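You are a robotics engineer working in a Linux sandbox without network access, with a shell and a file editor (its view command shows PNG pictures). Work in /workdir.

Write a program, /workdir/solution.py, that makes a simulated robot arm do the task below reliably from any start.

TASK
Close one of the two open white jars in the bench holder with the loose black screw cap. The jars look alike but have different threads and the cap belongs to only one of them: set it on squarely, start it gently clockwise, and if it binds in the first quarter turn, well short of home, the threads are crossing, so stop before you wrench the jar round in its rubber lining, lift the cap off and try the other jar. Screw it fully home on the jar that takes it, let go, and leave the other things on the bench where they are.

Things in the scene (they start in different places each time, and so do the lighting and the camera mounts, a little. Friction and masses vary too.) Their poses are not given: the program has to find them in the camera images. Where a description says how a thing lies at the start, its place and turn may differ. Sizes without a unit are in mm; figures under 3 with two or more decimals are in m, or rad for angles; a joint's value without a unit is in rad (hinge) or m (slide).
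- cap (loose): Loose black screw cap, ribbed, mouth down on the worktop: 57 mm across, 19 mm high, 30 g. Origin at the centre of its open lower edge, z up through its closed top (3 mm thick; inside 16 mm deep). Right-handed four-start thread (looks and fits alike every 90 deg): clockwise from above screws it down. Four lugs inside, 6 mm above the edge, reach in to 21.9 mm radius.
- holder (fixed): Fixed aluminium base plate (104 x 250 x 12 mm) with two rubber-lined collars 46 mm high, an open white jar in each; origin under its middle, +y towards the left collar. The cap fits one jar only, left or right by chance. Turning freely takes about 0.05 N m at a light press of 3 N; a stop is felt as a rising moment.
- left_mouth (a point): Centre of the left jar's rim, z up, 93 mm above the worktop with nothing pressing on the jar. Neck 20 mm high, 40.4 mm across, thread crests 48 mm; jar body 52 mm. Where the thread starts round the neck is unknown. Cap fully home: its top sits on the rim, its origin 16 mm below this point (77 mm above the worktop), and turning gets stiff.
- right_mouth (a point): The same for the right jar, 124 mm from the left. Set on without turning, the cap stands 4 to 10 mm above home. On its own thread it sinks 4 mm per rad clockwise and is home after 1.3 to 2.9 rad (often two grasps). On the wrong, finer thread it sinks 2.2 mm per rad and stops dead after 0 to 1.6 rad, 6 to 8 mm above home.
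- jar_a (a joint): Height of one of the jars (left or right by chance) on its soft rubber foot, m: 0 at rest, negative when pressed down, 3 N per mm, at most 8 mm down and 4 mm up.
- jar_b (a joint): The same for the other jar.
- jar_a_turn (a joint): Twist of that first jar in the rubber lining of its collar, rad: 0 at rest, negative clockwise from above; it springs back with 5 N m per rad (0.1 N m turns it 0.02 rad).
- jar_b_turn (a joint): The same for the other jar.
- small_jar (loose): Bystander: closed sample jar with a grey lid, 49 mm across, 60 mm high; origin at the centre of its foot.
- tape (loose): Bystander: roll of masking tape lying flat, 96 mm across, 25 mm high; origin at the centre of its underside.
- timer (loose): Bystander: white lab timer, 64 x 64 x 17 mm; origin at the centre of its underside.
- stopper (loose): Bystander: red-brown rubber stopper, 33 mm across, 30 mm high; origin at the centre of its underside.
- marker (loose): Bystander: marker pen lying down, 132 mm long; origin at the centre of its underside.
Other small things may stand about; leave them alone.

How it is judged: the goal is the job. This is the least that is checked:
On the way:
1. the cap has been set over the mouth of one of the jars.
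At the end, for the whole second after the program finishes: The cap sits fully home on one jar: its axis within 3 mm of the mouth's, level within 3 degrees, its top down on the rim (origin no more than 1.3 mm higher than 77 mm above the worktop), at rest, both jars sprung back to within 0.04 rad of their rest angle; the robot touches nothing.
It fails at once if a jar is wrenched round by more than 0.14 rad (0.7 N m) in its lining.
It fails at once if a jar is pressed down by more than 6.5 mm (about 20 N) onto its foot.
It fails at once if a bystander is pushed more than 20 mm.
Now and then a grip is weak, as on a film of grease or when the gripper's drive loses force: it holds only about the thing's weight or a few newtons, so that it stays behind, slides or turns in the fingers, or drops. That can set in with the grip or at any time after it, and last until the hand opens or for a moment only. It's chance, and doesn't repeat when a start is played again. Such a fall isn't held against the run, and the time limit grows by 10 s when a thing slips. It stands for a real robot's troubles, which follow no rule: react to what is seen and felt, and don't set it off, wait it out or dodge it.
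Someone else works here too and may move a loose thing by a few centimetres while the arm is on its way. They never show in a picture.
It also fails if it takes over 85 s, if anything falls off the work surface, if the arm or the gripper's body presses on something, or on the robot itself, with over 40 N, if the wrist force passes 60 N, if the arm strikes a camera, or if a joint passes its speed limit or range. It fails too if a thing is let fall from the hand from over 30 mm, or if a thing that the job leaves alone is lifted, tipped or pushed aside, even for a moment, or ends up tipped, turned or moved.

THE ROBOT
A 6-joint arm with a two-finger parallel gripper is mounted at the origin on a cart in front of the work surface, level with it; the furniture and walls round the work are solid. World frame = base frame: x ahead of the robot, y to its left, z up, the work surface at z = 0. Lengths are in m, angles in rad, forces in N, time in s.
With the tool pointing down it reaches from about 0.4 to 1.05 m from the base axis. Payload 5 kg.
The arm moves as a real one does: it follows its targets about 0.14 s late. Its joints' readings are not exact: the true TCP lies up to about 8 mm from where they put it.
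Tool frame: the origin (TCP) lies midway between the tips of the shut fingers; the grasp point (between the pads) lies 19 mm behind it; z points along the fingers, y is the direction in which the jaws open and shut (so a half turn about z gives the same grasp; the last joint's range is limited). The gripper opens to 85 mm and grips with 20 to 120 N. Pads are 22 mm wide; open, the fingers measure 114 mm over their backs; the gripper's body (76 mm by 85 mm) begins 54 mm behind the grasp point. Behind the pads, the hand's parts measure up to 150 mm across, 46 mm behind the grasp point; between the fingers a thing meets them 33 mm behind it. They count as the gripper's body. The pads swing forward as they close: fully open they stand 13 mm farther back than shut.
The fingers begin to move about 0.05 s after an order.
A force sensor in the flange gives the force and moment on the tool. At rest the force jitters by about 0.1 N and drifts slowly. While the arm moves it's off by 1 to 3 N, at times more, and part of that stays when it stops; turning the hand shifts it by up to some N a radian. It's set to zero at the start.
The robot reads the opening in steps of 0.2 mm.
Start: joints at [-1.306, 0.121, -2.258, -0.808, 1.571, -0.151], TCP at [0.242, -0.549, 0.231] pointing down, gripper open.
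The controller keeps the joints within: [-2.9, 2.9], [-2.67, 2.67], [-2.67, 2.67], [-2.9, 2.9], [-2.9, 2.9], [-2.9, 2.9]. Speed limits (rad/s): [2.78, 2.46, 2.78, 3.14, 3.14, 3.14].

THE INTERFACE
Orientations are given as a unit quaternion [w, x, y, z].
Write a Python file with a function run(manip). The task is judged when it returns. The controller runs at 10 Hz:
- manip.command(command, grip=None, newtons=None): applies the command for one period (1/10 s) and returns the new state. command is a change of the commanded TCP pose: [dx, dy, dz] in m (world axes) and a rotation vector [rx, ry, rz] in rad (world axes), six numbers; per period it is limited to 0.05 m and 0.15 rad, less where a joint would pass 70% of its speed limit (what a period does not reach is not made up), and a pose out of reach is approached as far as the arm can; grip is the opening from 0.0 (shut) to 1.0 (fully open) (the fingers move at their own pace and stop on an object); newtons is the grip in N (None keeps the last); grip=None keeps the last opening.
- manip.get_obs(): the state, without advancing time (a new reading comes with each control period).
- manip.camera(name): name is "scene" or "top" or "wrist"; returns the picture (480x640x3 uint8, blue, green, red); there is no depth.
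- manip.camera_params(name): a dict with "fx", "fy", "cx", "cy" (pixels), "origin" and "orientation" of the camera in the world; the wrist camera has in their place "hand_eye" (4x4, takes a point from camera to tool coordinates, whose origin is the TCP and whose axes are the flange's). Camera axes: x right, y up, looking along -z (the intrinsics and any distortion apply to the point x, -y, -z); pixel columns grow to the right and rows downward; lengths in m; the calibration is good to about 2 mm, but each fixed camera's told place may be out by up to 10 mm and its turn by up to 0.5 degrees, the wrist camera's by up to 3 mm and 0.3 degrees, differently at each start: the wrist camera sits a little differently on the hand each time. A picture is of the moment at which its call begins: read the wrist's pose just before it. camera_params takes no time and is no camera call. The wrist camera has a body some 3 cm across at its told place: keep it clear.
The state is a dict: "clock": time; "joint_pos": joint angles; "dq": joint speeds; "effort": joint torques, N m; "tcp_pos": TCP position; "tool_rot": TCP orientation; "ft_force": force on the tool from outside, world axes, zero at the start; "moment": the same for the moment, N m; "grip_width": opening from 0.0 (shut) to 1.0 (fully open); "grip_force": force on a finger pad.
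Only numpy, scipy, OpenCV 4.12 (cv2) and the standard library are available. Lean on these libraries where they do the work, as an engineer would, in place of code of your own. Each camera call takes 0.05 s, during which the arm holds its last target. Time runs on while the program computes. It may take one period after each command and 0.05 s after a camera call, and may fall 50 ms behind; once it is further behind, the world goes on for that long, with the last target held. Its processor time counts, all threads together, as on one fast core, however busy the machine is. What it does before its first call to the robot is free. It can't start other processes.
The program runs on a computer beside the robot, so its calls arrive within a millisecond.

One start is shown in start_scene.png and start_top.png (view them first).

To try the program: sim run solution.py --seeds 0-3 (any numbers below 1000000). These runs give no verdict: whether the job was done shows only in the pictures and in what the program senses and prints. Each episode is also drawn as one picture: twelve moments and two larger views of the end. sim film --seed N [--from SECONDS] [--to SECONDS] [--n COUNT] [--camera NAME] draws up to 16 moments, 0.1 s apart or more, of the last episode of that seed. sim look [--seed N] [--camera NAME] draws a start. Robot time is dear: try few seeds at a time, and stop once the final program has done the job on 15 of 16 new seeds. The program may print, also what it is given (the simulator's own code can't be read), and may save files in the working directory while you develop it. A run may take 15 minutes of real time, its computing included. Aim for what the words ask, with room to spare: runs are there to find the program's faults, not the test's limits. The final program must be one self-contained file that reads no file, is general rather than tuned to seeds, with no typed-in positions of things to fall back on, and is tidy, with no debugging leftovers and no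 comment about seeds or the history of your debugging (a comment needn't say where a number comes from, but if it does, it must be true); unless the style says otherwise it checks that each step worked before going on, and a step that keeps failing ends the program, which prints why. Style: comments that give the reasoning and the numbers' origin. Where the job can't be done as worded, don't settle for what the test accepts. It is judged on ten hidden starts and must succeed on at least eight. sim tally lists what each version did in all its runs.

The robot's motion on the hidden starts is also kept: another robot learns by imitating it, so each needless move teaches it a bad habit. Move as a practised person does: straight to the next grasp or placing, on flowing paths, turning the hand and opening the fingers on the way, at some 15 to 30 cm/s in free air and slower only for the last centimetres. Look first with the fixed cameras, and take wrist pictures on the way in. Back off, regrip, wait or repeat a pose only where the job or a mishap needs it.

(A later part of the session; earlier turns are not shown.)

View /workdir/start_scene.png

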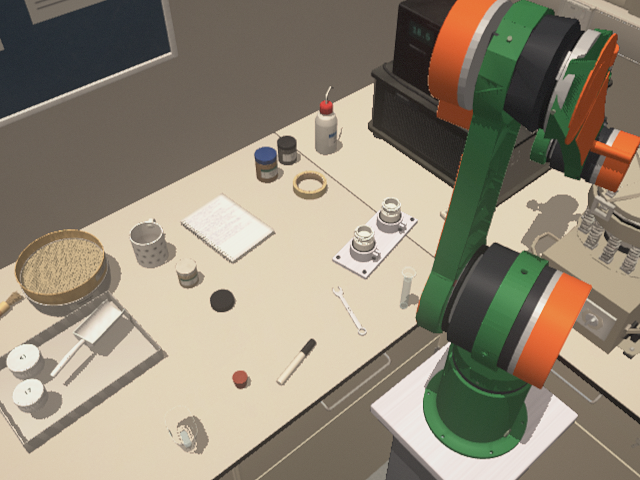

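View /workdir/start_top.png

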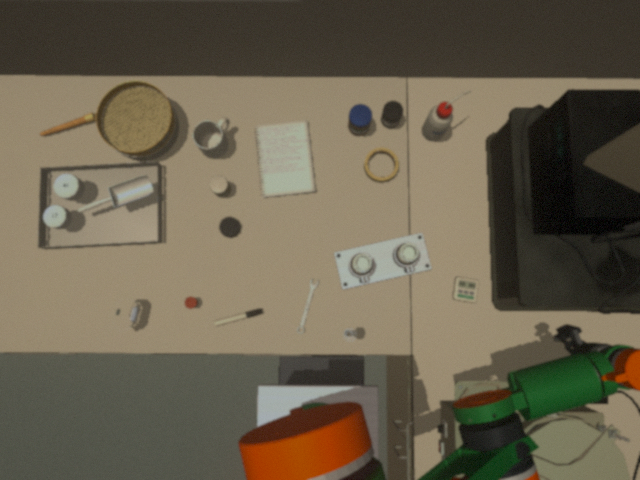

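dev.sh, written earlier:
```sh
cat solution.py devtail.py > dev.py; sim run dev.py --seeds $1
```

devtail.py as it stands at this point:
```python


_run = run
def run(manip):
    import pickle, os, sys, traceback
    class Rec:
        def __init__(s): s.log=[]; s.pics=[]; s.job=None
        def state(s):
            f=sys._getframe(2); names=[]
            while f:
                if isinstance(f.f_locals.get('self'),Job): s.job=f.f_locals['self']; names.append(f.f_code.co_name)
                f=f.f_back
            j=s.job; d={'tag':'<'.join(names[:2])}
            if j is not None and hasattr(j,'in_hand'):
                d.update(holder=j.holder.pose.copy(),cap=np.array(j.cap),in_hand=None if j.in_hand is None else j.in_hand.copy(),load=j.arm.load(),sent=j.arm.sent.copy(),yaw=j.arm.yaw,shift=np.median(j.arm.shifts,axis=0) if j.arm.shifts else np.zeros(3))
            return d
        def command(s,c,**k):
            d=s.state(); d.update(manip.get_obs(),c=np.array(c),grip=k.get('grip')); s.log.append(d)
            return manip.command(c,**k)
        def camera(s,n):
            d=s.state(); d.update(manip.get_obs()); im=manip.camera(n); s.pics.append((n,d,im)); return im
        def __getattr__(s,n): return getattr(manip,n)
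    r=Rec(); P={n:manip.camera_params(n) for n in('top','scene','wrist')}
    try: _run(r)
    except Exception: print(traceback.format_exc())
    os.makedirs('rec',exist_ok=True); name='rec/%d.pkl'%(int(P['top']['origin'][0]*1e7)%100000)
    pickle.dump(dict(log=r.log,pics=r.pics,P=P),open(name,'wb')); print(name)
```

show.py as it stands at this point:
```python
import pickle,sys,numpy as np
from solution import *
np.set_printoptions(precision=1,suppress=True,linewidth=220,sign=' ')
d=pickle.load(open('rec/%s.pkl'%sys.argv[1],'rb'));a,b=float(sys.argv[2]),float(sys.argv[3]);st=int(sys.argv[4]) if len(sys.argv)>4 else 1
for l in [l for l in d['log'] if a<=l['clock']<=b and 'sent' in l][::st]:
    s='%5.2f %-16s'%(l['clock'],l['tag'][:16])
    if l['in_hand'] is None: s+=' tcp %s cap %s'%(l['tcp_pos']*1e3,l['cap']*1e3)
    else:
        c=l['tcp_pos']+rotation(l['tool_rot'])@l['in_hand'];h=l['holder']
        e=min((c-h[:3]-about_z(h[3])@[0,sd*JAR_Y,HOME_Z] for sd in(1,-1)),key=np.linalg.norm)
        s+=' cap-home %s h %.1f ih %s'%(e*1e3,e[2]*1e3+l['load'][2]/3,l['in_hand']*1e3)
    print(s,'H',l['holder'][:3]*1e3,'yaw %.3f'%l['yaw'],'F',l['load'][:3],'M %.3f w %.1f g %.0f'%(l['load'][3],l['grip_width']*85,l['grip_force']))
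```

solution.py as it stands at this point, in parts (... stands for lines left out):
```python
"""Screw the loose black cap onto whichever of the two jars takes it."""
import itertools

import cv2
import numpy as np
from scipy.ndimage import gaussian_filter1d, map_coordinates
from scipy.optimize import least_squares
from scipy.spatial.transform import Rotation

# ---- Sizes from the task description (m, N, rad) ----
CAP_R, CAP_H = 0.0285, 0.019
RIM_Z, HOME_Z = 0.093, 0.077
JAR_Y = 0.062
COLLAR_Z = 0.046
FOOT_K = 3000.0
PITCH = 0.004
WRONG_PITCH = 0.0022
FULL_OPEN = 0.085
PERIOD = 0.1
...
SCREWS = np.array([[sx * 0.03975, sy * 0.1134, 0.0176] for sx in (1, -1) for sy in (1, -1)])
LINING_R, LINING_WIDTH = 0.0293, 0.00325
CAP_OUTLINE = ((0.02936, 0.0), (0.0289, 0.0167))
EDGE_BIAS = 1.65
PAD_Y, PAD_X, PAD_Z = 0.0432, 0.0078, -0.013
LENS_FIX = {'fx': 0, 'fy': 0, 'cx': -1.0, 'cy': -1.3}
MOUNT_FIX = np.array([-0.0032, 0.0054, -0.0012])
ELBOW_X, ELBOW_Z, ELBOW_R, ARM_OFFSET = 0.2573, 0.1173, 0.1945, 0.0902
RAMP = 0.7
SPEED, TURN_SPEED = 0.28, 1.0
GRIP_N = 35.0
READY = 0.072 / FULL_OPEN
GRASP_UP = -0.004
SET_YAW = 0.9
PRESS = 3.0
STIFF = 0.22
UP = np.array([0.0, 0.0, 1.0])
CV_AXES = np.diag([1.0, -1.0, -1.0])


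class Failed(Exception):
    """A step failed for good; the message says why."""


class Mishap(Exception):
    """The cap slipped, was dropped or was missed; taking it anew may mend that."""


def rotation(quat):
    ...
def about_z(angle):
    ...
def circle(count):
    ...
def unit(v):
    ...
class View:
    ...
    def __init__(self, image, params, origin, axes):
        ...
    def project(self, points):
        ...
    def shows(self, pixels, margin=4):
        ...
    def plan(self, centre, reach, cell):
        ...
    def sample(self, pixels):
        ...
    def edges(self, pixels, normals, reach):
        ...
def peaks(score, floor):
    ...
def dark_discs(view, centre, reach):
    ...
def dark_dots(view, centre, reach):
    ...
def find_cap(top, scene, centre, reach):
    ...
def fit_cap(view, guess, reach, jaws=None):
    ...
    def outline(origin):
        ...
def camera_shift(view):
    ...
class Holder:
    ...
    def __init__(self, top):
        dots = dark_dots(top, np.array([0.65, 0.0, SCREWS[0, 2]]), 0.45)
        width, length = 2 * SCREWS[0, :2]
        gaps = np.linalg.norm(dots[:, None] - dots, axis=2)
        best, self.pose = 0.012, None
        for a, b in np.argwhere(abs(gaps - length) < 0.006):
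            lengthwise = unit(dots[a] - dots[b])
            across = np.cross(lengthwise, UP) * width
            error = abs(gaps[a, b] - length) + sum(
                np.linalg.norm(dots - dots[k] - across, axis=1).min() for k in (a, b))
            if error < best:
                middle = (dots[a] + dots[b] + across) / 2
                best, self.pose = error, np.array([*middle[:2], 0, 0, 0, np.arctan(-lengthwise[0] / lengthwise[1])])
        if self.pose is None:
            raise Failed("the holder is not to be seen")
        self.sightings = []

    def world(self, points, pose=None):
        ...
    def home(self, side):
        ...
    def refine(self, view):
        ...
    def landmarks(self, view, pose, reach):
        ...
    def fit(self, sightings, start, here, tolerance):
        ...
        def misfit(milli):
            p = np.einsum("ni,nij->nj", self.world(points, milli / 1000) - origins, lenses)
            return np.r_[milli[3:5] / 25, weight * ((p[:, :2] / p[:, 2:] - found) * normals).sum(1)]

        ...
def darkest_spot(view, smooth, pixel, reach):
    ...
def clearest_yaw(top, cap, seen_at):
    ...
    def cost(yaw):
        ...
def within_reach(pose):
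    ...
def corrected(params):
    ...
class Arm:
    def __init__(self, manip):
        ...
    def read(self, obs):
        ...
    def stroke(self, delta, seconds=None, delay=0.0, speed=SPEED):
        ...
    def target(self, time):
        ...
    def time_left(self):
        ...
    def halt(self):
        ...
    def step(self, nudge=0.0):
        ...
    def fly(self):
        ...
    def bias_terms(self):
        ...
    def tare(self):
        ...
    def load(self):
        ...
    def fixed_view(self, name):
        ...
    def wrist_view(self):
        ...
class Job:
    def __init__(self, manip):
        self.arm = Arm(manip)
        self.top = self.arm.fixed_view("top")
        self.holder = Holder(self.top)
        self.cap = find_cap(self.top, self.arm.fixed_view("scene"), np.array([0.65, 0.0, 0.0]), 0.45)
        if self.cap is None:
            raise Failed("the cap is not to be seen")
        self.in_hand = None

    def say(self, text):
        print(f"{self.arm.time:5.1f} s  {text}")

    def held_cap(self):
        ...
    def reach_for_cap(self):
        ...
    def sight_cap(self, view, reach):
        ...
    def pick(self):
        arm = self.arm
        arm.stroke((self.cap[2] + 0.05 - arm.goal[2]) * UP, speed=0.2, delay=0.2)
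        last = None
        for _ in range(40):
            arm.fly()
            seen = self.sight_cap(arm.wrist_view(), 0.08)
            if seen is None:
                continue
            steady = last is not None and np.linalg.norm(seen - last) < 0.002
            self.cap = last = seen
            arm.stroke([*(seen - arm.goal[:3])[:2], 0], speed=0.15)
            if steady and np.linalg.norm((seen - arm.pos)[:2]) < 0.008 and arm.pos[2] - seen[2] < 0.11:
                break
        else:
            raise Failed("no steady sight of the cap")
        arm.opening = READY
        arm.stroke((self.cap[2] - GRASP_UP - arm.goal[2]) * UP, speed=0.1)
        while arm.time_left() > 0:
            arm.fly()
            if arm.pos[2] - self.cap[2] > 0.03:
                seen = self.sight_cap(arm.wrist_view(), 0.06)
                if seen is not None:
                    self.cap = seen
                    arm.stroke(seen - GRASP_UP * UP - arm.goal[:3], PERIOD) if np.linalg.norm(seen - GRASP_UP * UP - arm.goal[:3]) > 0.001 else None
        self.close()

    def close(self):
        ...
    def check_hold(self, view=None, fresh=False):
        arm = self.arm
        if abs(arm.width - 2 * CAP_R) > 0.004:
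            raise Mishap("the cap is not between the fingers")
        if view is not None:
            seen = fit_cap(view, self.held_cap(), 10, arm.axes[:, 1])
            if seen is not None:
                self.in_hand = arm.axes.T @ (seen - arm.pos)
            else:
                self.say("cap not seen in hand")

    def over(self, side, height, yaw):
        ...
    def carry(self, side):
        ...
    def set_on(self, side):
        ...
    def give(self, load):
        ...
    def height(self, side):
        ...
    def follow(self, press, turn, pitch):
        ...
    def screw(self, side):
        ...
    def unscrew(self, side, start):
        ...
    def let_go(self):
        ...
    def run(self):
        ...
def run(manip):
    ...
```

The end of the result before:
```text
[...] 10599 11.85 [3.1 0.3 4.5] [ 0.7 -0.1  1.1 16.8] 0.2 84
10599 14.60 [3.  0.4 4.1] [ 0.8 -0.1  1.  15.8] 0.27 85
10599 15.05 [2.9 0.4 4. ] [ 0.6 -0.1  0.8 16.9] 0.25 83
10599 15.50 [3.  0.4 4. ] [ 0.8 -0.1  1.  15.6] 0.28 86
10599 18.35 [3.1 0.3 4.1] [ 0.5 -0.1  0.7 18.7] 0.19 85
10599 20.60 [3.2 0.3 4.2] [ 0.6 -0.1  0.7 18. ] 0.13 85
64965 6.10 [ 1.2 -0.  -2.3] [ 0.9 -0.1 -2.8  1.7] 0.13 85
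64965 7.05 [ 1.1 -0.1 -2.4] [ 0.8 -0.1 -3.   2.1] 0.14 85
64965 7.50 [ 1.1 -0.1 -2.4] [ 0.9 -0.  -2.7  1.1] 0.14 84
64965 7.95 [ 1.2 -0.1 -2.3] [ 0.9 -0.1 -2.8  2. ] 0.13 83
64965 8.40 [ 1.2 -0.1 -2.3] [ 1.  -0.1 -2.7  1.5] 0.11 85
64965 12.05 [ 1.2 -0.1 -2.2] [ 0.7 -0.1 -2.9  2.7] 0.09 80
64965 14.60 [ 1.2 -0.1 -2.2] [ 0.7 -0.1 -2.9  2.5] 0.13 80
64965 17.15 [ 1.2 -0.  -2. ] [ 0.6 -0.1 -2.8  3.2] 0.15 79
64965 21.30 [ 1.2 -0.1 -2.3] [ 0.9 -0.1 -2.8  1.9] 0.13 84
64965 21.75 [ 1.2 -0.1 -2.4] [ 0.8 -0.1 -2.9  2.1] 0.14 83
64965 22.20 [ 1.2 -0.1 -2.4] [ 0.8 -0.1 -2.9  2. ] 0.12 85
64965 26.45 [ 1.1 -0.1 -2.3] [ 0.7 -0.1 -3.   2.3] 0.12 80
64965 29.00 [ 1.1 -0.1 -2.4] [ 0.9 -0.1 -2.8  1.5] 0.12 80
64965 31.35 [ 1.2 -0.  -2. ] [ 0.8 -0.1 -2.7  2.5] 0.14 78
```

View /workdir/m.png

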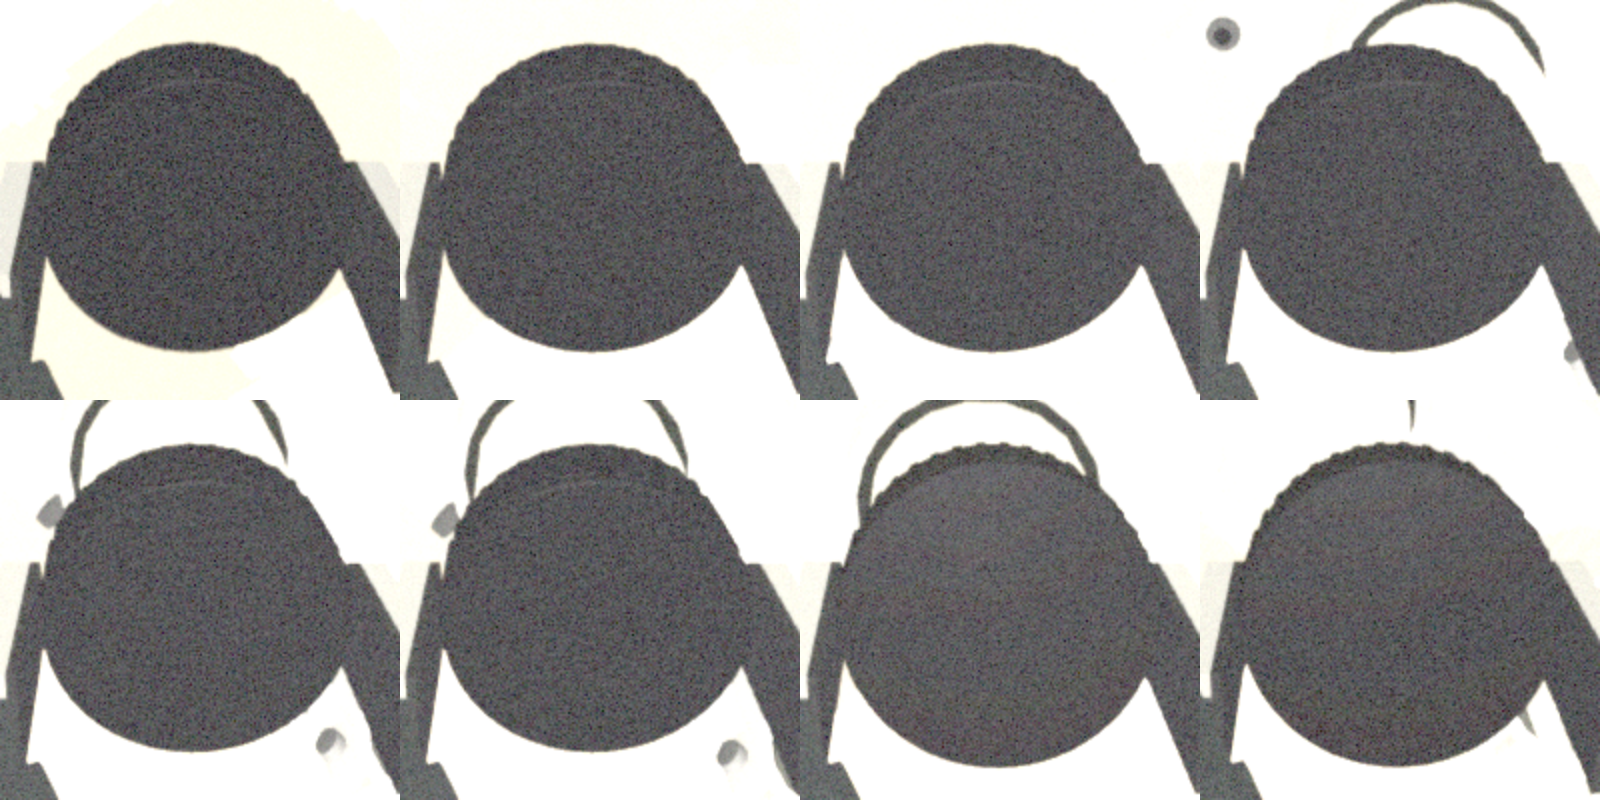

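```bash
cd /workdir; cat > solution.py <<'E'
"""Screw the loose black cap onto whichever of the two jars takes it.

The fixed cameras give the rough places of cap and holder. The cap goes over the thread
with only about a millimetre to spare, so the wrist camera then measures both the cap in
the fingers and the holder, and most of the arm's and the camera's errors cancel. On the
jar the hand turns slowly under a light press until the moment rises. The cap's height at
that stop tells home (0 mm) from crossed threads (6 to 8 mm). The last joint has range
enough for the whole thread, so the cap is taken anew only after a mishap.

Units: m, rad, N, s. Yaw is the heading of the tool's x axis; clockwise lowers it.
"""
import itertools

import cv2
import numpy as np
from scipy.ndimage import gaussian_filter1d, map_coordinates
from scipy.optimize import least_squares
from scipy.spatial.transform import Rotation

# ---- From the task description ----
CAP_R = 0.0285
HOME_Z = 0.077              # cap origin above the worktop when it is home
RIM = 0.016                 # the rim above that; the cap's "height" counts from home too
HIGHEST_SEAT = 0.010        # set on without turning, the cap stands no higher
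JAR_Y = 0.062               # jar axes either side of the holder's middle
COLLAR_Z = 0.046
FOOT_K = 3000.0             # N/m of the rubber foot under a jar
PITCH = 0.004               # m/rad on the right thread
WRONG_PITCH = 0.0022
FULL_OPEN = 0.085
PERIOD, CAMERA_TIME = 0.1, 0.05

# ---- Fitted to wrist pictures from trial runs, with the seated cap as the reference ----
SCREWS = np.array([[sx * 0.03975, sy * 0.1134, 0.0176] for sx in (1, -1) for sy in (1, -1)])
LINING_R, LINING_WIDTH = 0.0293, 0.0033           # black ring; it reaches in to the 52 mm jar
CAP_OUTLINE = ((0.02936, 0.0), (0.0289, 0.0167))  # (radius, height) of the outline's two circles
EDGE_BIAS = 1.65                                  # pixels by which edges are found inside those
PAD_X, PAD_Y, PAD_Z = 0.0078, 0.0432, -0.013      # tip corner of an open pad, tool frame
CENTRE_FIX = (-1.0, -1.3)                         # pixels, added to the told principal point
MOUNT_FIX = (-0.0032, 0.0054, -0.0012)            # the part of the mount's turn that all runs shared

# ---- Fitted to the arm's readings in trial runs ----
# Tool down, the elbow's limit keeps the TCP out of a circle in the arm's plane (centre ahead,
# centre height, radius with 1 mm to spare); that plane lies beside the base axis.
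ELBOW_X, ELBOW_Z, ELBOW_R, ARM_OFFSET = 0.2573, 0.1173, 0.1945, 0.0902
RAMP = 0.7                  # the arm rings with this period; a speed ramp as long does not excite it

# ---- Choices ----
SPEED, TURN_SPEED = 0.27, 1.0   # in free air
GRIP_N = 40.0
READY = 0.072 / FULL_OPEN   # 7 mm clear each side of the cap, and slimmer than fully open
SHUT = 0.045 / FULL_OPEN    # well inside the cap, yet empty fingers do not reach the worktop
SET_YAWS = (0.5, 1.6)       # starting here, the last joint has over 3.3 rad of clockwise travel
EASY_YAW = 0.9
PRESS = 3.0                 # the description's light press
STIFF = 0.2                 # N m: four times free turning, and well under the 0.7 that wrenches a jar
SCREW_STEP = 0.04           # rad a period; at 5 N m/rad two periods' delay add at most 0.4 N m
BIND_HEIGHT = 0.003         # midway between home and the lowest stop on the wrong thread
ASKEW = 0.08                # tilt in the fingers; a level cap reads 0.01 to 0.03
MAX_MISHAPS = 6

UP = np.array([0.0, 0.0, 1.0])
FLIP = np.diag([1.0, -1.0, -1.0])   # told camera axes to OpenCV's; also the tool pointing down
WORK_CENTRE, WORK_REACH = np.array([0.65, 0.0, 0.0]), 0.45   # searched: the bench in the arm's reach
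SIDE_NAMES = {1: "left", -1: "right"}


class Failed(Exception):
    """A step failed for good; the message says why."""


class Lost(Exception):
    """The cap is not in the fingers and has to be fetched."""


class Slipped(Exception):
    """The cap rests on a jar or on the bench, and the grip on it has to be renewed."""


def rotation(quat):
    return Rotation.from_quat(np.roll(quat, -1)).as_matrix()


def about_z(angle):
    return Rotation.from_rotvec(angle * UP).as_matrix()


def circle(count):
    angles = np.linspace(0, 2 * np.pi, count, endpoint=False)
    return np.c_[np.cos(angles), np.sin(angles), np.zeros(count)]


def unit(vectors):
    return vectors / np.linalg.norm(vectors, axis=-1, keepdims=True)


def apart(a, b):
    """Horizontal distance."""
    return np.linalg.norm(a[:2] - b[:2])


# ------------------------------------------------------------------------------ seeing

class View:
    """A grey picture with the pinhole model and the pose of the camera that took it."""

    def __init__(self, image, params, origin, axes):
        self.grey = cv2.cvtColor(image, cv2.COLOR_BGR2GRAY).astype(np.float32)
        lens = np.array([[params["fx"], 0, params["cx"]], [0, params["fy"], params["cy"]], [0, 0, 1]])
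        self.origin, self.matrix = origin, axes @ FLIP @ lens.T

    def project(self, points):
        rays = (points - self.origin) @ self.matrix
        return rays[..., :2] / np.maximum(rays[..., 2:], 1e-3)

    def shows(self, pixels, margin=4):
        height, width = self.grey.shape
        return np.all((pixels > margin) & (pixels < [width - margin, height - margin]), axis=-1)

    def sample(self, pixels):
        return map_coordinates(self.grey, [pixels[..., 1], pixels[..., 0]], order=1, mode="nearest")

    def plan(self, centre, reach):
        """The level square round `centre` as seen from above in 2 mm cells, and the cells' places.

        It holds log brightness, in which a contrast is the same in light and in shadow.
        """
        steps = np.arange(-round(reach / 0.002), round(reach / 0.002) + 1) * 0.002
        grid = centre + np.stack(np.meshgrid(steps, steps, [0.0], indexing="ij"), -1)[:, :, 0]
        pixels = self.project(grid).astype(np.float32)
        grey = cv2.remap(self.grey, pixels, None, cv2.INTER_LINEAR, borderMode=cv2.BORDER_REPLICATE)
        return np.log(grey + 10), grid

    def edges(self, pixels, normals, reach):
        """The strongest dark-to-bright edge within `reach` pixels along each normal, and which are sound."""
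        along = np.arange(-reach, reach + 0.01, 0.25)
        profile = self.sample(pixels[:, None] + normals[:, None] * along[:, None])
        slope = 4 * gaussian_filter1d(profile, 3, axis=1, order=1)
        contrast = slope / (gaussian_filter1d(profile, 3, axis=1) + 15)
        peak = along[contrast.argmax(1)]
        weight = np.maximum(slope, 0) ** 2 * (abs(along - peak[:, None]) < 1.8)
        found = pixels + normals * (weight @ along / (weight.sum(1) + 1e-9))[:, None]
        return found, (contrast.max(1) > 0.15) & (abs(peak) < reach - 0.5) & self.shows(found)


def peaks(score, floor):
    return (score == cv2.dilate(score, np.ones((7, 7)))) & (score > floor)


def dark_discs(view, centre, reach):
    """Origins and scores of what looks like a cap standing at the level of `centre`, best first."""
    half, top = 19, 0.015 * UP      # the template takes in 10 mm of ground round the cap
    plan, grid = view.plan(centre + top, reach + half * 0.002)
    outside = (np.hypot(*np.mgrid[-half:half + 1, -half:half + 1]) > CAP_R / 0.002).astype(np.float32)
    score = cv2.matchTemplate(plan, outside, cv2.TM_CCOEFF_NORMED)
    darkness = cv2.matchTemplate(plan, outside, cv2.TM_CCOEFF) / (outside.var() * outside.size)
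    keep = peaks(score, 0.55) & (darkness > 0.45)
    order = np.argsort(-score[keep])
    return (grid[half:-half, half:-half][keep] - top)[order], score[keep][order]


def dark_dots(view, centre, reach):
    """Places of screw-sized dark dots: the brightness curves upward in every direction there."""
    plan, grid = view.plan(centre, reach)
    plan = cv2.GaussianBlur(plan, (0, 0), 1.0)
    xx, yy, xy = (cv2.Sobel(plan, -1, *order, ksize=5) for order in ((2, 0), (0, 2), (1, 1)))
    return grid[peaks((xx + yy) / 2 - np.hypot((xx - yy) / 2, xy), 2.0)]


def darkest_spot(view, smooth, pixel, reach):
    """Sub-pixel centre of a screw's socket near `pixel`, or None."""
    if not view.shows(pixel, reach + 6) or pixel[1] > 320:      # lower down the fingers hide things
        return None
    u, v = np.round(pixel).astype(int) - reach
    patch = smooth[v:v + 2 * reach + 1, u:u + 2 * reach + 1]
    row, col = np.unravel_index(patch.argmin(), patch.shape)
    if min(row, col) == 0 or max(row, col) == 2 * reach:
        return None
    lines = np.array([patch[row, col - 1:col + 2], patch[row - 1:row + 2, col]])
    bend = lines @ [1, -2, 1]
    if bend.min() < 0.015:
        return None
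    return np.array([u + col, v + row]) + lines @ [0.5, 0, -0.5] / bend


def find_cap(top, scene):
    """The cap on the bench. The dark lid of a tall jar is not at one place in both views."""
    spots, scores = dark_discs(top, WORK_CENTRE, WORK_REACH)
    scores = [score + max(dark_discs(scene, spot, 0.03)[1], default=0.0)
              for spot, score in zip(spots[:6], scores)]
    if max(scores, default=0.0) < 1.3:
        raise Failed("the cap is not to be seen")
    return spots[np.argmax(scores)]


def fit_cap(view, guess, jaws=None):
    """Fit the cap's outline near `guess`; its apparent size gives the depth.

    With `jaws`, the direction of the fingers either side, the stretches they hide are left out
    and the cap may tilt about that line. Returns (origin, tilt), or None if nothing fits.
    """
    rings = np.vstack([radius * circle(120) + height * UP for radius, height in CAP_OUTLINE])
    normals = circle(100)[:, :2]
    if jaws is not None:
        normals = normals[abs(normals @ unit(view.project(guess + 0.01 * jaws) - view.project(guess))) < 0.9]

    def outline(milli):
        points = rings if len(milli) == 3 else rings @ Rotation.from_rotvec(jaws * milli[3] / 1000).as_matrix().T
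        pixels = view.project(milli[:3] / 1000 + points)
        return pixels[(normals @ pixels.T).argmax(1)] - EDGE_BIAS * normals

    def solve(start, tolerance):
        return least_squares(lambda milli: ((outline(milli) - found) * normals).sum(1)[good], start,
                             loss="cauchy", f_scale=tolerance, x_scale="jac", max_nfev=12)

    milli = 1000 * (guess if jaws is None else np.r_[guess, 0.0])
    for reach in (12, 3):
        found, good = view.edges(outline(milli), normals, reach)
        if good.mean() < 0.4:
            return None
        fit = solve(milli, reach / 6)
        milli = fit.x
    if (abs(fit.fun) < 1.0).sum() < 0.55 * len(normals):
        return None
    tilt = 0.0 if jaws is None else abs(milli[3]) / 1000
    if 0 < tilt < ASKEW:            # tilt trades against depth, so a level cap is placed better without
        milli = solve(milli[:3], 0.5).x
    return milli[:3] / 1000, tilt


def camera_shift(view):
    """How far the wrist camera sits from its told place, from the open pads' tips; None if unclear.

    `view` is in the tool frame. The pads' inner edges give the shift sideways and in depth,
    their front edges the rest.
    """
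    points = np.array([[x, s * PAD_Y, PAD_Z] for s in (1, -1) for x in np.linspace(-0.006, 0.003, 6)]
                      + [[PAD_X, s * y, PAD_Z] for s in (1, -1) for y in np.linspace(0.0455, 0.0485, 6)])
    outward = np.repeat([[0, -1, 0], [0, 1, 0], [1, 0, 0], [1, 0, 0]], 6, axis=0)
    tangents = unit(view.project(points + 0.001 * np.cross(outward, UP)) - view.project(points))
    normals = view.project(points + 0.001 * outward) - view.project(points)
    normals = unit(normals - tangents * (normals * tangents).sum(1, keepdims=True))
    shift = np.zeros(3)
    for reach in (14, 3):
        found, good = view.edges(view.project(points - shift), normals, reach)
        if good.reshape(4, 6).sum(1).min() < 2:
            return None
        fit = least_squares(lambda mm: ((view.project(points - mm / 1000) - found) * normals).sum(1)[good],
                            shift * 1000, loss="soft_l1", f_scale=0.5)
        shift = fit.x / 1000
    return shift if np.median(abs(fit.fun)) < 0.5 and abs(shift).max() < 0.008 else None


class Holder:
    """Pose of the holder (position, roll, pitch, yaw) in the frame that the joint readings give.

    White rims vanish in the hand's shadow, so the landmarks are the plate's four screws and
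    the collars' black linings.
    """

    def __init__(self, top):
        dots = dark_dots(top, WORK_CENTRE + SCREWS[0, 2] * UP, WORK_REACH)
        width, length = 2 * SCREWS[0, :2]
        gaps = np.linalg.norm(dots[:, None] - dots, axis=2)
        best, self.pose = 0.012, None
        for a, b in np.argwhere(abs(gaps - length) < 0.006):
            along = unit(dots[a] - dots[b])
            across = np.cross(along, UP) * width
            error = abs(gaps[a, b] - length) + sum(
                np.linalg.norm(dots - dots[k] - across, axis=1).min() for k in (a, b))
            if error < best:
                middle = (dots[a] + dots[b] + across) / 2
                along = along * np.copysign(1, along[1])
                best, self.pose = error, np.r_[middle[:2], 0, 0, 0, np.arctan2(-along[0], along[1])]
        if self.pose is None:
            raise Failed("the holder is not to be seen")
        self.sightings = []

    def world(self, points, pose=None):
        pose = self.pose if pose is None else pose
        return pose[:3] + points @ Rotation.from_euler("xyz", pose[3:]).as_matrix().T

    def home(self, side):
        """The cap's origin when home on the left (1) or right (-1) jar."""
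        return self.world(np.array([0.0, side * JAR_Y, HOME_Z]))

    def refine(self, view):
        """Improve the pose with a wrist picture; returns whether the picture was of use."""
        pose = self.pose.copy()
        if not self.sightings:      # the top camera may be 2 cm out: find a shift that suits three screws
            screws = self.world(SCREWS)
            shifts = (dark_dots(view, screws.mean(0), 0.16)[:, None] - screws).reshape(-1, 3)
            shifts = shifts[np.linalg.norm(shifts, axis=1) < 0.04]
            agree = np.linalg.norm(shifts[:, None] - shifts, axis=2) < 0.009
            if agree.sum(1).max(initial=0) < 3:
                return False
            pose[:3] += shifts[agree[agree.sum(1).argmax()]].mean(0)
        for reach in (9, 3):
            sighting = self.landmarks(view, pose, reach)
            if len(sighting) < 15:
                return False
            pose, misfit = self.fit(self.sightings + [sighting], pose, view.origin, reach / 6)
        if np.median(abs(misfit[-len(sighting):])) > 0.5:
            return False
        self.pose = pose
        # The first views show the whole plate and fix its tilt; the latest fix its place.
        self.sightings = self.sightings[:2] + self.sightings[2:][-7:] + [sighting]
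        return True

    def landmarks(self, view, pose, reach):
        """Rows of: point on the holder, pixel found, weighted direction measured, camera."""
        radial = np.tile(circle(72), (2, 1))
        points = np.repeat([[0, JAR_Y, COLLAR_Z], [0, -JAR_Y, COLLAR_Z]], 72, axis=0) + LINING_R * radial
        outer, inner = self.world(points, pose), self.world(points - LINING_WIDTH * radial, pose)
        pixels = view.project(outer)
        band = pixels - view.project(inner)
        normals = unit(band)
        found, good = view.edges(pixels, normals, reach)
        good &= ((outer - inner) * (view.origin - outer)).sum(1) > 0    # the jar hides the far half
        # The lining has the bright jar inside it, unlike an edge of the cap or of a finger.
        good &= view.sample(found - band - 2.5 * normals) > 1.4 * view.sample(found - band / 2) + 5
        rows = [np.c_[points, found, 0.5 * normals][good]]
        smooth = cv2.GaussianBlur(np.log(view.grey + 15), (0, 0), 2.5)
        for screw, pixel in zip(SCREWS, view.project(self.world(SCREWS, pose))):
            socket = darkest_spot(view, smooth, pixel, reach + 1)
            if socket is not None:
                rows.append([[*screw, *socket, *axis] for axis in np.eye(2)])
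        rows = np.vstack(rows)
        return np.c_[rows, np.tile(np.r_[view.origin, view.matrix.ravel()], (len(rows), 1))]

    def fit(self, sightings, start, here, tolerance):
        """Best pose for all sightings. The joints' error changes with place, so near ones count most."""
        points, found, normals, origins, matrices = np.split(np.vstack(sightings), [3, 5, 7, 10], axis=1)
        matrices = matrices.reshape(-1, 3, 3)
        weight = 1 / (1 + np.linalg.norm(origins - here, axis=1) / 0.04)

        def misfit(milli):
            rays = np.einsum("ni,nij->nj", self.world(points, milli / 1000) - origins, matrices)
            return np.r_[milli[3:5] / 25,       # a weak pull towards level
                         weight * ((rays[:, :2] / rays[:, 2:] - found) * normals).sum(1)]

        fit = least_squares(misfit, start * 1000, loss="cauchy", f_scale=tolerance, max_nfev=8, ftol=1e-4)
        return fit.x / 1000, fit.fun


# ------------------------------------------------------------------------------ moving

def within_reach(pose):
    """`pose` pushed out of the elbow's limit, where the controller would swallow part of a move."""
    ahead = ELBOW_X + np.sqrt(max(ELBOW_R ** 2 - (pose[2] - ELBOW_Z) ** 2, 0.0))
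    return np.r_[pose[:2] * max(1.0, np.hypot(ahead, ARM_OFFSET) / np.linalg.norm(pose[:2])), pose[2:]]


class Arm:
    """The arm with its tool pointing down; a pose is (x, y, z, yaw).

    Its path is a sum of overlapping strokes, each with a trapezoid of speed, so that corners
    are rounded and a correction blends into the move that is under way.
    """

    def __init__(self, manip):
        self.manip = manip
        told = manip.camera_params("wrist")
        self.lens = dict(told, cx=told["cx"] + CENTRE_FIX[0], cy=told["cy"] + CENTRE_FIX[1])
        mount = np.asarray(told["hand_eye"])
        self.eye, self.eye_axes = mount[:3, 3], Rotation.from_rotvec(MOUNT_FIX).as_matrix() @ mount[:3, :3]
        self.eye_shifts = []
        self.yaw = 0.0
        self.read(manip.get_obs())
        self.start_yaw = self.yaw
        self.sent = np.r_[self.pos, self.yaw]       # the pose commanded so far
        self.goal = self.sent.copy()                # the pose once all strokes are done
        self.strokes = []
        self.opening = 1.0
        self.free_readings = []
        self.bias_fit, self.bias_zero = np.zeros((2, 4)), np.zeros(4)

    def read(self, obs):
        self.time, self.pos, self.axes = obs["clock"], obs["tcp_pos"], rotation(obs["tool_rot"])
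        heading = np.arctan2(self.axes[1, 0], self.axes[0, 0])
        self.yaw += (heading - self.yaw + np.pi) % (2 * np.pi) - np.pi
        self.width, self.squeeze = obs["grip_width"] * FULL_OPEN, obs["grip_force"]
        self.turn_left = 2.7 - obs["joint_pos"][5]      # clockwise, to 0.2 short of the joint's limit
        self.raw_load = np.r_[obs["ft_force"], obs["moment"][2]]

    def stroke(self, delta, seconds=None, delay=0.0, speed=SPEED):
        """Add a move by (x, y, z[, yaw]). Returns the delay at which a next one would flow on from it."""
        delta = np.r_[delta, 0.0][:4]
        if seconds is None:
            seconds = max(np.linalg.norm(delta[:3]) / speed, abs(delta[3]) / TURN_SPEED, PERIOD)
        self.strokes.append((self.time + delay, seconds, RAMP, delta))
        self.goal = self.goal + delta
        return delay + seconds

    def target(self, time):
        pose = self.goal.copy()
        for start, seconds, ramp, delta in self.strokes:
            since = np.maximum(time - start - np.array([0, ramp, seconds, ramp + seconds]), 0)
            pose -= delta * (1 - since ** 2 @ [1, -1, -1, 1] / (2 * ramp * seconds))
        return pose

    def time_left(self):
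        return max((start + seconds + ramp - self.time for start, seconds, ramp, _ in self.strokes), default=0.0)

    def halt(self, ramp=0.3):
        """Drop the planned path and brake along the present direction."""
        now = self.target(self.time)
        velocity = (self.target(self.time + PERIOD) - now) / PERIOD
        self.strokes = [(self.time - ramp, ramp, ramp, velocity * ramp)]
        self.goal = now + velocity * ramp / 2

    def step(self, nudge=0.0):
        """One control period along the path, which is first shifted by `nudge`."""
        self.goal = self.goal + nudge
        delta = within_reach(self.target(self.time + PERIOD)) - self.sent
        delta /= max(1.0, np.linalg.norm(delta[:3]) / 0.048, abs(delta[3]) / 0.145)    # limits per period
        self.sent = self.sent + delta
        self.read(self.manip.command([*delta[:3], 0, 0, delta[3]], grip=self.opening, newtons=GRIP_N))
        self.strokes = [s for s in self.strokes if sum(s[:3]) > self.time]

    def fly(self, nudge=0.0):
        """A step in free air, where all that the force sensor reads is its own error."""
        self.step(nudge)
        self.free_readings.append(np.r_[self.bias_terms(), self.raw_load])

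    def finish(self):
        while self.time_left() > 0:
            self.step()

    def bias_terms(self):
        turned = self.yaw - self.start_yaw
        return np.array([np.cos(turned) - 1, np.sin(turned)])

    def tare(self):
        """Zero the sensor. Its sideways force and its moment go with the sine and cosine of the yaw."""
        data = np.array(self.free_readings)
        self.bias_fit = np.linalg.lstsq(data[:, :2], data[:, 2:], rcond=None)[0] * [1, 1, 0, 1]
        self.bias_zero = (data[-8:, 2:] - data[-8:, :2] @ self.bias_fit).mean(0)

    def load(self):
        """Force (x, y, z) and moment about z on the tool."""
        return self.raw_load - self.bias_terms() @ self.bias_fit - self.bias_zero

    def picture(self, name):
        self.time += CAMERA_TIME
        return self.manip.camera(name)

    def fixed_view(self, name):
        params = self.manip.camera_params(name)
        return View(self.picture(name), params, np.asarray(params["origin"]), rotation(params["orientation"]))

    def wrist_view(self):
        """A wrist picture; those with fully open fingers also serve to place the camera on the hand."""
        image = self.picture("wrist")
        if self.opening == 1.0 and self.width > FULL_OPEN - 0.0005:
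            shift = camera_shift(View(image, self.lens, self.eye, self.eye_axes))
            if shift is not None:
                self.eye_shifts.append(shift)
        eye = self.eye + (np.median(self.eye_shifts, axis=0) if self.eye_shifts else 0.0)
        return View(image, self.lens, self.pos + self.axes @ eye, self.axes @ self.eye_axes)


# ------------------------------------------------------------------------------ the job

class Job:
    def __init__(self, manip):
        self.arm = Arm(manip)
        self.top = self.arm.fixed_view("top")
        self.holder = Holder(self.top)
        self.cap = find_cap(self.top, self.arm.fixed_view("scene"))     # where it was last seen at rest
        self.first_seen = self.cap
        self.in_hand = self.gripped = None      # cap origin in the tool frame: now, and when gripped
        self.tilt = 0.0
        self.on_jar = None                      # the side whose neck the cap is on
        self.screwed = 0.0                      # clockwise turn since it was set on
        self.sag = 0.0                          # commanded less true height while pressing
        # The nearer jar first. Should both bind, one bind was false and they get a second try.
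        near = min(SIDE_NAMES, key=lambda side: apart(self.holder.home(side), self.cap))
        self.to_try = [near, -near, near, -near]

    def say(self, text):
        print(f"{self.arm.time:5.1f} s  {text}")

    def held_cap(self):
        return self.arm.pos + self.arm.axes @ self.in_hand

    def height(self, side):
        """The cap's height above home, with the give of the jar's foot taken out."""
        return self.held_cap()[2] + self.arm.load()[2] / FOOT_K - self.holder.home(side)[2]

    # ---- taking the cap ----

    def grasp_yaw(self):
        """The yaw that keeps the hand off the cap's neighbours and leaves little to turn afterwards."""
        plan, grid = self.top.plan(self.cap * [1, 1, 0] + 0.015 * UP, 0.1)
        plan = cv2.GaussianBlur(plan, (0, 0), 1.0)
        clutter = np.hypot(cv2.Sobel(plan, -1, 1, 0), cv2.Sobel(plan, -1, 0, 1)) > 0.25
        clutter &= np.linalg.norm((grid - self.first_seen)[..., :2], axis=2) > CAP_R + 0.01
        jars = np.array([self.holder.home(side) for side in SIDE_NAMES])

        def crowding(spots, yaw, half_x, half_y):
            x, y, _ = abs((spots - self.cap) @ about_z(yaw)).T
            gap = np.hypot(np.maximum(x - half_x, 0), np.maximum(y - half_y, 0))
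            return (np.clip(1 - gap / 0.025, 0, 1) ** 2).sum()

        def cost(yaw):      # any outline may meet the fingers; the tall jars meet the 150 mm wide hand
            return (crowding(grid[clutter], yaw, 0.014, 0.05) + 300 * crowding(jars, yaw, 0.045, 0.1)
                    + 2 * (yaw - EASY_YAW) ** 2)

        return min(EASY_YAW + np.linspace(-1.6, 1.4, 31), key=cost)

    def reach_for_cap(self):
        """Sweep towards the cap by way of the holder, and sight that in passing."""
        arm = self.arm
        # Near the base the path keeps clear of the tall equipment on the bench, but it has
        # to stay outside the elbow's limit (0.46 m).
        via = 0.49 * unit(self.holder.pose[:3]) + (arm.pos[2] + 0.03) * UP
        seconds = arm.stroke(self.cap + 0.16 * UP - via, delay=arm.stroke(via - arm.pos))
        arm.stroke([0, 0, 0, self.grasp_yaw() - arm.yaw], seconds)
        while arm.time_left() > RAMP + 0.2:
            arm.fly()
            if len(self.holder.sightings) < 2 and apart(arm.pos, self.holder.pose) < 0.17:
                self.holder.refine(arm.wrist_view())

    def sight_cap(self, view, guess, reach):
        """The cap's origin within `reach` of `guess` and at about its level, or None."""
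        for spot in (guess, *dark_discs(view, guess, reach)[0][:3]):
            fit = fit_cap(view, spot)
            if fit is not None and abs(fit[0][2] - guess[2]) < 0.025:
                return fit[0]
        return None

    def pick(self):
        """Come down round the cap, steering by wrist pictures since it may have been moved."""
        arm = self.arm
        hover = 0.05                # the hand goes lower only on two pictures that agree
        arm.stroke((self.cap[2] + hover - arm.goal[2]) * UP, speed=0.2, delay=0.2)
        planned, cleared = self.cap, False
        for _ in range(40):
            arm.fly()
            above = arm.pos[2] - self.cap[2]
            if cleared and above < 0.025:
                break
            seen = self.sight_cap(arm.wrist_view(), self.cap, 0.09)
            if seen is None:
                continue
            jump, self.cap = apart(seen, self.cap), seen
            if cleared and jump > 0.006:
                arm.halt()
                cleared = False
            elif jump < 0.003 and above < 0.14:
                cleared |= apart(arm.pos, within_reach(np.r_[seen[:2], arm.pos[2]])) < 0.025
            if apart(seen, planned) > 0.02 and not cleared:     # it has other neighbours now
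                planned = seen
                arm.stroke([0, 0, 0, self.grasp_yaw() - arm.goal[3]])
            if cleared and arm.eye_shifts:
                arm.opening = READY
            # With the TCP level with the cap's edge, the pads end about 5 mm above it.
            error = seen + (0.0 if cleared else hover) * UP - arm.goal[:3]
            if np.linalg.norm(error) > 0.0012:
                arm.stroke(error, speed=0.12)
        else:
            raise Lost("no steady sight of the cap")
        arm.finish()
        self.close()

    def close(self):
        """Grip the cap, check that it is there and measure how it sits."""
        arm = self.arm
        arm.opening = SHUT
        for count in range(12):
            before = arm.width
            arm.step()
            if count > 1 and abs(arm.width - before) < 0.0005:
                break
        self.in_hand = self.gripped = arm.axes.T @ (self.cap - arm.pos) * [1, 0, 1]     # the pads centre it
        self.grip_fault(arm.wrist_view())
        self.gripped = self.in_hand
        self.on_jar = next((side for side in SIDE_NAMES
                            if apart(self.held_cap(), self.holder.home(side)) < 0.004
                            and self.height(side) < RIM - 0.003), None)
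        self.say("cap gripped")

    def grip_fault(self, view=None):
        """What is wrong with the grip, or None. A picture also updates the cap's place in the hand."""
        arm = self.arm
        if arm.width < 2 * CAP_R - 0.005:       # the pads sink 2 mm in on the cap
            self.cap = self.held_cap()
            raise Lost("the cap is not between the fingers")
        if view is not None:
            fit = fit_cap(view, self.held_cap(), arm.axes[:, 1])
            if fit is not None:
                self.in_hand, self.tilt = arm.axes.T @ (fit[0] - arm.pos), fit[1]
        if arm.squeeze < GRIP_N / 2:
            return "the grip has gone weak"
        if np.linalg.norm(self.in_hand - self.gripped) > 0.002:
            return "the cap has slid in the fingers"
        return None

    def release(self):
        arm = self.arm
        self.cap = self.held_cap()
        arm.opening = READY
        for _ in range(3):
            arm.step()

    def regrip(self):
        """Let the resting cap settle level and take it again, turning back only if travel is short."""
        arm = self.arm
        self.release()
        arm.step()
        fit = fit_cap(arm.wrist_view(), self.cap, arm.axes[:, 1])
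        if fit is None:
            raise Lost("the cap did not stay where it was let go")
        self.cap = fit[0]
        needed = 0.0 if self.on_jar is None else (self.cap - self.holder.home(self.on_jar))[2] / PITCH + 1.0
        move = np.r_[self.cap - arm.goal[:3], needed + 0.3 - arm.turn_left if needed > arm.turn_left else 0.0]
        if np.linalg.norm(move) > 0.002:
            arm.stroke(move)
            arm.finish()
        self.close()

    def fetch(self):
        """Find the cap after it was lost, on a jar or on the bench, and pick it up."""
        arm = self.arm
        arm.halt()
        arm.opening = 1.0
        lost_at, floor = self.cap, self.holder.pose[2]
        for count in range(25):
            arm.step()
            if count < 2:           # the fingers are opening, the cap is still falling
                continue
            view = arm.wrist_view()
            places = [(np.r_[lost_at[:2], floor], 0.2)] + [
                (self.holder.home(side) + HIGHEST_SEAT * UP, 0.03) for side in SIDE_NAMES]
            seen = next((s for s in (self.sight_cap(view, *place) for place in places) if s is not None), None)
            if seen is not None:
                steady, self.cap = apart(seen, self.cap) < 0.003, seen
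                if steady and count > 2:
                    break
            elif count == 2:        # rise and draw back, for the camera looks ahead of the hand
                rise = arm.stroke((floor + 0.22 - arm.goal[2]) * UP)
                arm.stroke([*(lost_at - 0.06 * arm.axes[:, 0] - arm.goal[:3])[:2], 0], delay=rise / 2)
        else:
            self.cap = find_cap(arm.fixed_view("top"), arm.fixed_view("scene"))
        arm.halt()
        if apart(self.cap, arm.goal) > 0.02:        # cross over the jars, not between them
            rise = arm.stroke(max(floor + 0.15 - arm.goal[2], 0.0) * UP)
            arm.stroke([*(self.cap - arm.goal[:3])[:2], 0, self.grasp_yaw() - arm.goal[3]], delay=rise)
            while arm.time_left() > RAMP - 0.2:
                arm.step()
        self.pick()

    # ---- bringing it to a jar ----

    def over(self, side, height, yaw):
        """The pose that holds the cap on a jar's axis, `height` above home."""
        return np.r_[self.holder.home(side) + height * UP - about_z(yaw) @ FLIP @ self.in_hand, yaw]

    def carry(self, side):
        """Arc over to just above a jar's mouth, measuring holder and cap on the way in."""
        arm = self.arm
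        start, cap_start = arm.goal.copy(), self.held_cap()
        from_bench = cap_start[2] < HOME_Z / 2
        yaw = np.clip(arm.goal[3], *SET_YAWS)
        high = self.over(side, RIM + 0.02, yaw)     # 2 cm over the rims
        rise = arm.stroke((high[2] - arm.goal[2]) * UP)
        across = arm.stroke(high - arm.goal, delay=rise + 0.15)
        arm.stroke(-0.017 * UP, 0.2, delay=across + 0.2)
        sightings = 0
        for count in range(60):
            arm.fly()
            view = arm.wrist_view() if count > 3 else None
            fault = self.grip_fault(view)
            # A bad grip is renewed on the nearest support: here if just lifted, else on the jar.
            if fault and from_bench and apart(arm.pos, start) < 0.025:
                arm.halt()
                arm.stroke(cap_start + 0.001 * UP - arm.axes @ self.in_hand - arm.goal[:3], speed=0.15)
                while arm.time_left() > 0:
                    arm.step()
                    self.grip_fault()
                raise Slipped(fault)
            if view is not None and apart(arm.pos, high) < 0.1 and self.holder.refine(view):
                sightings += 1
                error = self.over(side, RIM + 0.003, yaw) - arm.goal
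                if np.linalg.norm(error) > 0.0015:
                    arm.stroke(error)
            if sightings > 1 and arm.time_left() < 0.2:
                return
        raise Failed("the holder is not to be seen from over the jar")

    def set_on(self, side):
        """Lower the cap on the jar's axis at 1 cm/s until it rests on the thread."""
        arm = self.arm
        arm.tare()
        # Should it land on the rim, it is lifted and tried a millimetre to each side.
        for aside in 0.0012 * np.array([[0, 0], [1, 0], [-1, 0], [0, 1], [0, -1]]):
            self.sag, pressed, fault = 0.0, 0, None
            for count in range(60):
                load = arm.load()
                error = (self.holder.home(side) - self.held_cap())[:2] + aside
                pressed = pressed + 1 if load[2] > 2.0 else 0       # a passing rub is not the seat
                if pressed == 3:
                    break
                if pressed:
                    self.follow(PRESS + 1.0, 0.0, 0.0)
                elif self.height(side) > RIM - 0.004:               # not yet at the thread: centre first
                    wait = self.height(side) < RIM + 0.001 and np.linalg.norm(error) > 0.0006
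                    arm.step(np.r_[0.25 * error, 0.0 if wait else -0.001, 0])
                else:
                    arm.step(np.r_[0.1 * error + self.give(load), -0.001, 0])
                fault = self.grip_fault(arm.wrist_view() if count % 4 == 3 else None)
                # A weak grip cannot press, and a tilted cap rights itself once let go on the neck.
                fault = fault or (self.tilt > ASKEW and "the cap is askew in the fingers")
                if fault and self.height(side) < HIGHEST_SEAT + 0.001:
                    break
            else:
                raise Failed("the cap meets no seat on the jar")
            if fault or self.height(side) < HIGHEST_SEAT + 0.0015:
                self.on_jar, self.screwed = side, 0.0
                self.say(f"set on the {SIDE_NAMES[side]} jar, {self.height(side) * 1000:.1f} mm above home")
                if fault or len(self.to_try) <= 2:
                    raise Slipped(fault or "letting the cap settle for a second try")
                return
            arm.stroke((RIM + 0.003 - self.height(side) + arm.load()[2] / FOOT_K) * UP)
            arm.finish()
            self.holder.refine(arm.wrist_view())
        raise Failed("the cap does not go over the neck")

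    # ---- on the thread ----

    @staticmethod
    def give(load):
        """A sideways step that yields to the neck; the first 1.5 N may be the sensor's error."""
        size = np.linalg.norm(load[:2])
        return 2e-5 * load[:2] * np.clip(size - 1.5, 0, 10) / max(size, 1e-6)

    def follow(self, press, turn, pitch):
        """One period of turning about the cap's axis while pressing down (or pulling, if negative).

        The height asked for comes from the measured height and force and the foot's known
        stiffness. Unlike summing force errors, that stays steady despite the arm's delay.
        """
        arm = self.arm
        load = arm.load()
        excess = (load[2] - press) / FOOT_K
        self.sag = np.clip(self.sag + 0.1 * excess, -0.001, 0.001)
        wanted = arm.pos[2] + excess + pitch * (arm.sent[3] - arm.yaw) + self.sag
        rise = np.clip(0.6 * (wanted - arm.sent[2]) + pitch * turn, -0.001, 0.002)
        lever = arm.axes @ self.in_hand
        arm.step(np.r_[(lever - about_z(turn) @ lever)[:2] + self.give(load), rise, turn])

    def ease(self):
        """Take back the turn that the lagging hand has yet to make, and a little of the twist."""
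        arm = self.arm
        self.follow(PRESS, arm.yaw - arm.sent[3] + 0.01, 0.0)

    def screw(self, side):
        """Turn clockwise until it gets stiff. Returns whether the cap is then home."""
        arm = self.arm
        heights = []
        for count in itertools.count():
            if arm.load()[3] > STIFF:
                break
            # The pitch is not known yet, so the mean of the two is fed forward.
            self.follow(PRESS, -SCREW_STEP, (PITCH + WRONG_PITCH) / 2)
            self.screwed += SCREW_STEP
            # A picture would delay the stop, so none is taken once the moment is rising.
            look = count % 5 == 4 and arm.load()[3] < STIFF / 2
            fault = self.grip_fault(arm.wrist_view() if look else None)
            heights.append(self.height(side))
            # The thread's play is about 0.4 rad; 0.9 rad without sinking is the pads sliding round.
            if len(heights) > 26 and np.mean(heights[-26:-22]) - np.mean(heights[-4:]) < 0.0007:
                fault = "the cap neither sinks nor gets stiff"
            if arm.turn_left < 0:
                fault = "the hand can turn no further"
            if fault:
                self.ease()
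                raise Slipped(fault)
        self.ease()
        view = arm.wrist_view()
        self.holder.refine(view)
        fault = self.grip_fault(view)
        height = self.height(side)
        self.say(f"stiff after {self.screwed:.2f} rad, {height * 1000:.1f} mm above home")
        if height > BIND_HEIGHT and (fault or self.tilt > ASKEW):       # such a bind proves nothing
            raise Slipped(fault or "the cap is askew in the fingers")
        return height < BIND_HEIGHT

    def unscrew(self):
        """Turn back under a light pull, which lifts the cap as soon as its lugs are free."""
        arm = self.arm
        for count in range(80):
            height, load = self.height(self.on_jar), arm.load()
            if height > HIGHEST_SEAT + 0.003:
                self.on_jar = None
                return
            caught = load[2] < -3.0     # still under the thread: go on past where it was set on
            turn = np.clip(self.screwed, SCREW_STEP if caught else 0.0, 2 * SCREW_STEP)
            if load[3] < -STIFF:
                turn = min(turn, SCREW_STEP / 4)
            if load[3] < -2 * STIFF:
                break
            self.screwed -= turn
            self.follow(-5.0 if self.screwed < 0.3 else -1.0, turn, WRONG_PITCH)
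            fault = self.grip_fault(arm.wrist_view() if count % 4 == 3 else None)
            if fault:
                raise Slipped(fault)
        raise Failed("the cap does not come off the jar")

    def let_go(self, side):
        """Open, rise clear and check by eye that the cap is home."""
        arm = self.arm
        self.release()
        arm.stroke(0.06 * UP, speed=0.2)
        arm.finish()
        view = arm.wrist_view()
        self.holder.refine(view)
        home = self.holder.home(side)
        seen = self.sight_cap(view, home, 0.02)
        if seen is None or apart(seen, home) > 0.003 or seen[2] - home[2] > 0.002:
            raise Lost("the cap is not seen home")
        self.say(f"done: the cap is on the {SIDE_NAMES[side]} jar, {(seen - home)[2] * 1000:.1f} mm above home")

    # ---- the whole ----

    def close_a_jar(self):
        """With the cap in hand, wherever it is, work through the jars still to be tried."""
        while self.to_try:
            side = self.to_try[0]
            if self.on_jar is not None and (self.on_jar != side or self.tilt > ASKEW):
                self.unscrew()
            if self.on_jar is None:
                self.carry(side)
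                self.set_on(side)
            if self.screw(side):
                return self.let_go(side)
            self.to_try.pop(0)
        self.release()
        raise Failed("the cap binds on both jars")

    def run(self):
        self.reach_for_cap()
        take = self.pick
        for _ in range(MAX_MISHAPS + 1):
            try:
                take()
                return self.close_a_jar()
            except (Lost, Slipped) as mishap:
                self.say(mishap)
                take = self.fetch if isinstance(mishap, Lost) else self.regrip
        raise Failed("the cap keeps slipping or getting lost")


def run(manip):
    try:
        Job(manip).run()
    except Failed as why:
        print("Stopped:", why)
E
sed -i "s/if j is not None and hasattr(j,'in_hand')/if j is not None and hasattr(j,'to_try')/; s/j.arm.shifts/j.arm.eye_shifts/g; s/yaw=j.arm.yaw,/yaw=j.arm.yaw,tilt=j.tilt,/" devtail.py
sed -i "s/print(name)/print(name,'peak Mz %.2f'%max([abs(l['load'][3]) for l in r.log if l['tag'].startswith('follow')]+[0]),'Fz %.1f'%max([abs(l['load'][2]) for l in r.log if l['tag'].startswith('follow')]+[0]),'Fxy %.1f'%max([np.hypot(*l['load'][:2]) for l in r.log if l['tag'].startswith('follow')]+[0]),'holder',r.log[-1]['holder'][[0,1,5]].round(2),'cap',r.log[0]['cap'][:2].round(2))/" devtail.py
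sed -i "s/about_z(h\[3\])@/Rotation.from_euler('xyz',h[3:]).as_matrix()@/; s/'H',l\['holder'\]\[:3\]\*1e3,/'t %.2f'%l['tilt'],/" show.py
sh dev.sh 2-3
```

```text
seed 2: ran (27.6 s)
  peaks (forces smoothed over 0.04 s; joint_speed as a share of its limit): {'wrist_N': 9.19, 'joint_speed': 0.27}; upsets: ['cap was moved 19 mm at 3.8 s']
  printed:
      5.8 s  cap gripped
     11.4 s  set on the left jar, 7.4 mm above home
     13.9 s  stiff after 0.84 rad, 5.9 mm above home
     18.6 s  set on the right jar, 8.1 mm above home
     24.9 s  stiff after 2.28 rad, -0.1 mm above home
     26.3 s  done: the cap is on the right jar, -0.5 mm above home
    rec/62750.pkl peak Mz 0.29 Fz 6.6 Fxy 3.8 holder [ 0.59 -0.14 -0.06] cap [0.45 0.32]
seed 3: ran (30.38 s, 0.08 s of it while the program computed)
  peaks (forces smoothed over 0.04 s; joint_speed as a share of its limit): {'wrist_N': 17.79, 'joint_speed': 0.3}; upsets: ['cap was moved 25 mm at 2.8 s']
  printed:
      5.6 s  cap gripped
      6.7 s  the grip has gone weak
      8.3 s  cap gripped
     12.5 s  set on the left jar, 9.0 mm above home
     17.1 s  stiff after 1.64 rad, 7.0 mm above home
     22.7 s  set on the right jar, 5.8 mm above home
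     27.7 s  stiff after 1.76 rad, -0.2 mm above home
     29.0 s  done: the cap is on the right jar, -0.3 mm above home
    rec/10599.pkl peak Mz 0.33 Fz 5.4 Fxy 3.3 holder [ 0.55 -0.07  0.14] cap [0.47 0.15]
seed 2 drawn, picture: /workdir/pics/film_17_2.png
seed 3 drawn, picture: /workdir/pics/film_17_3.png
2 run
```

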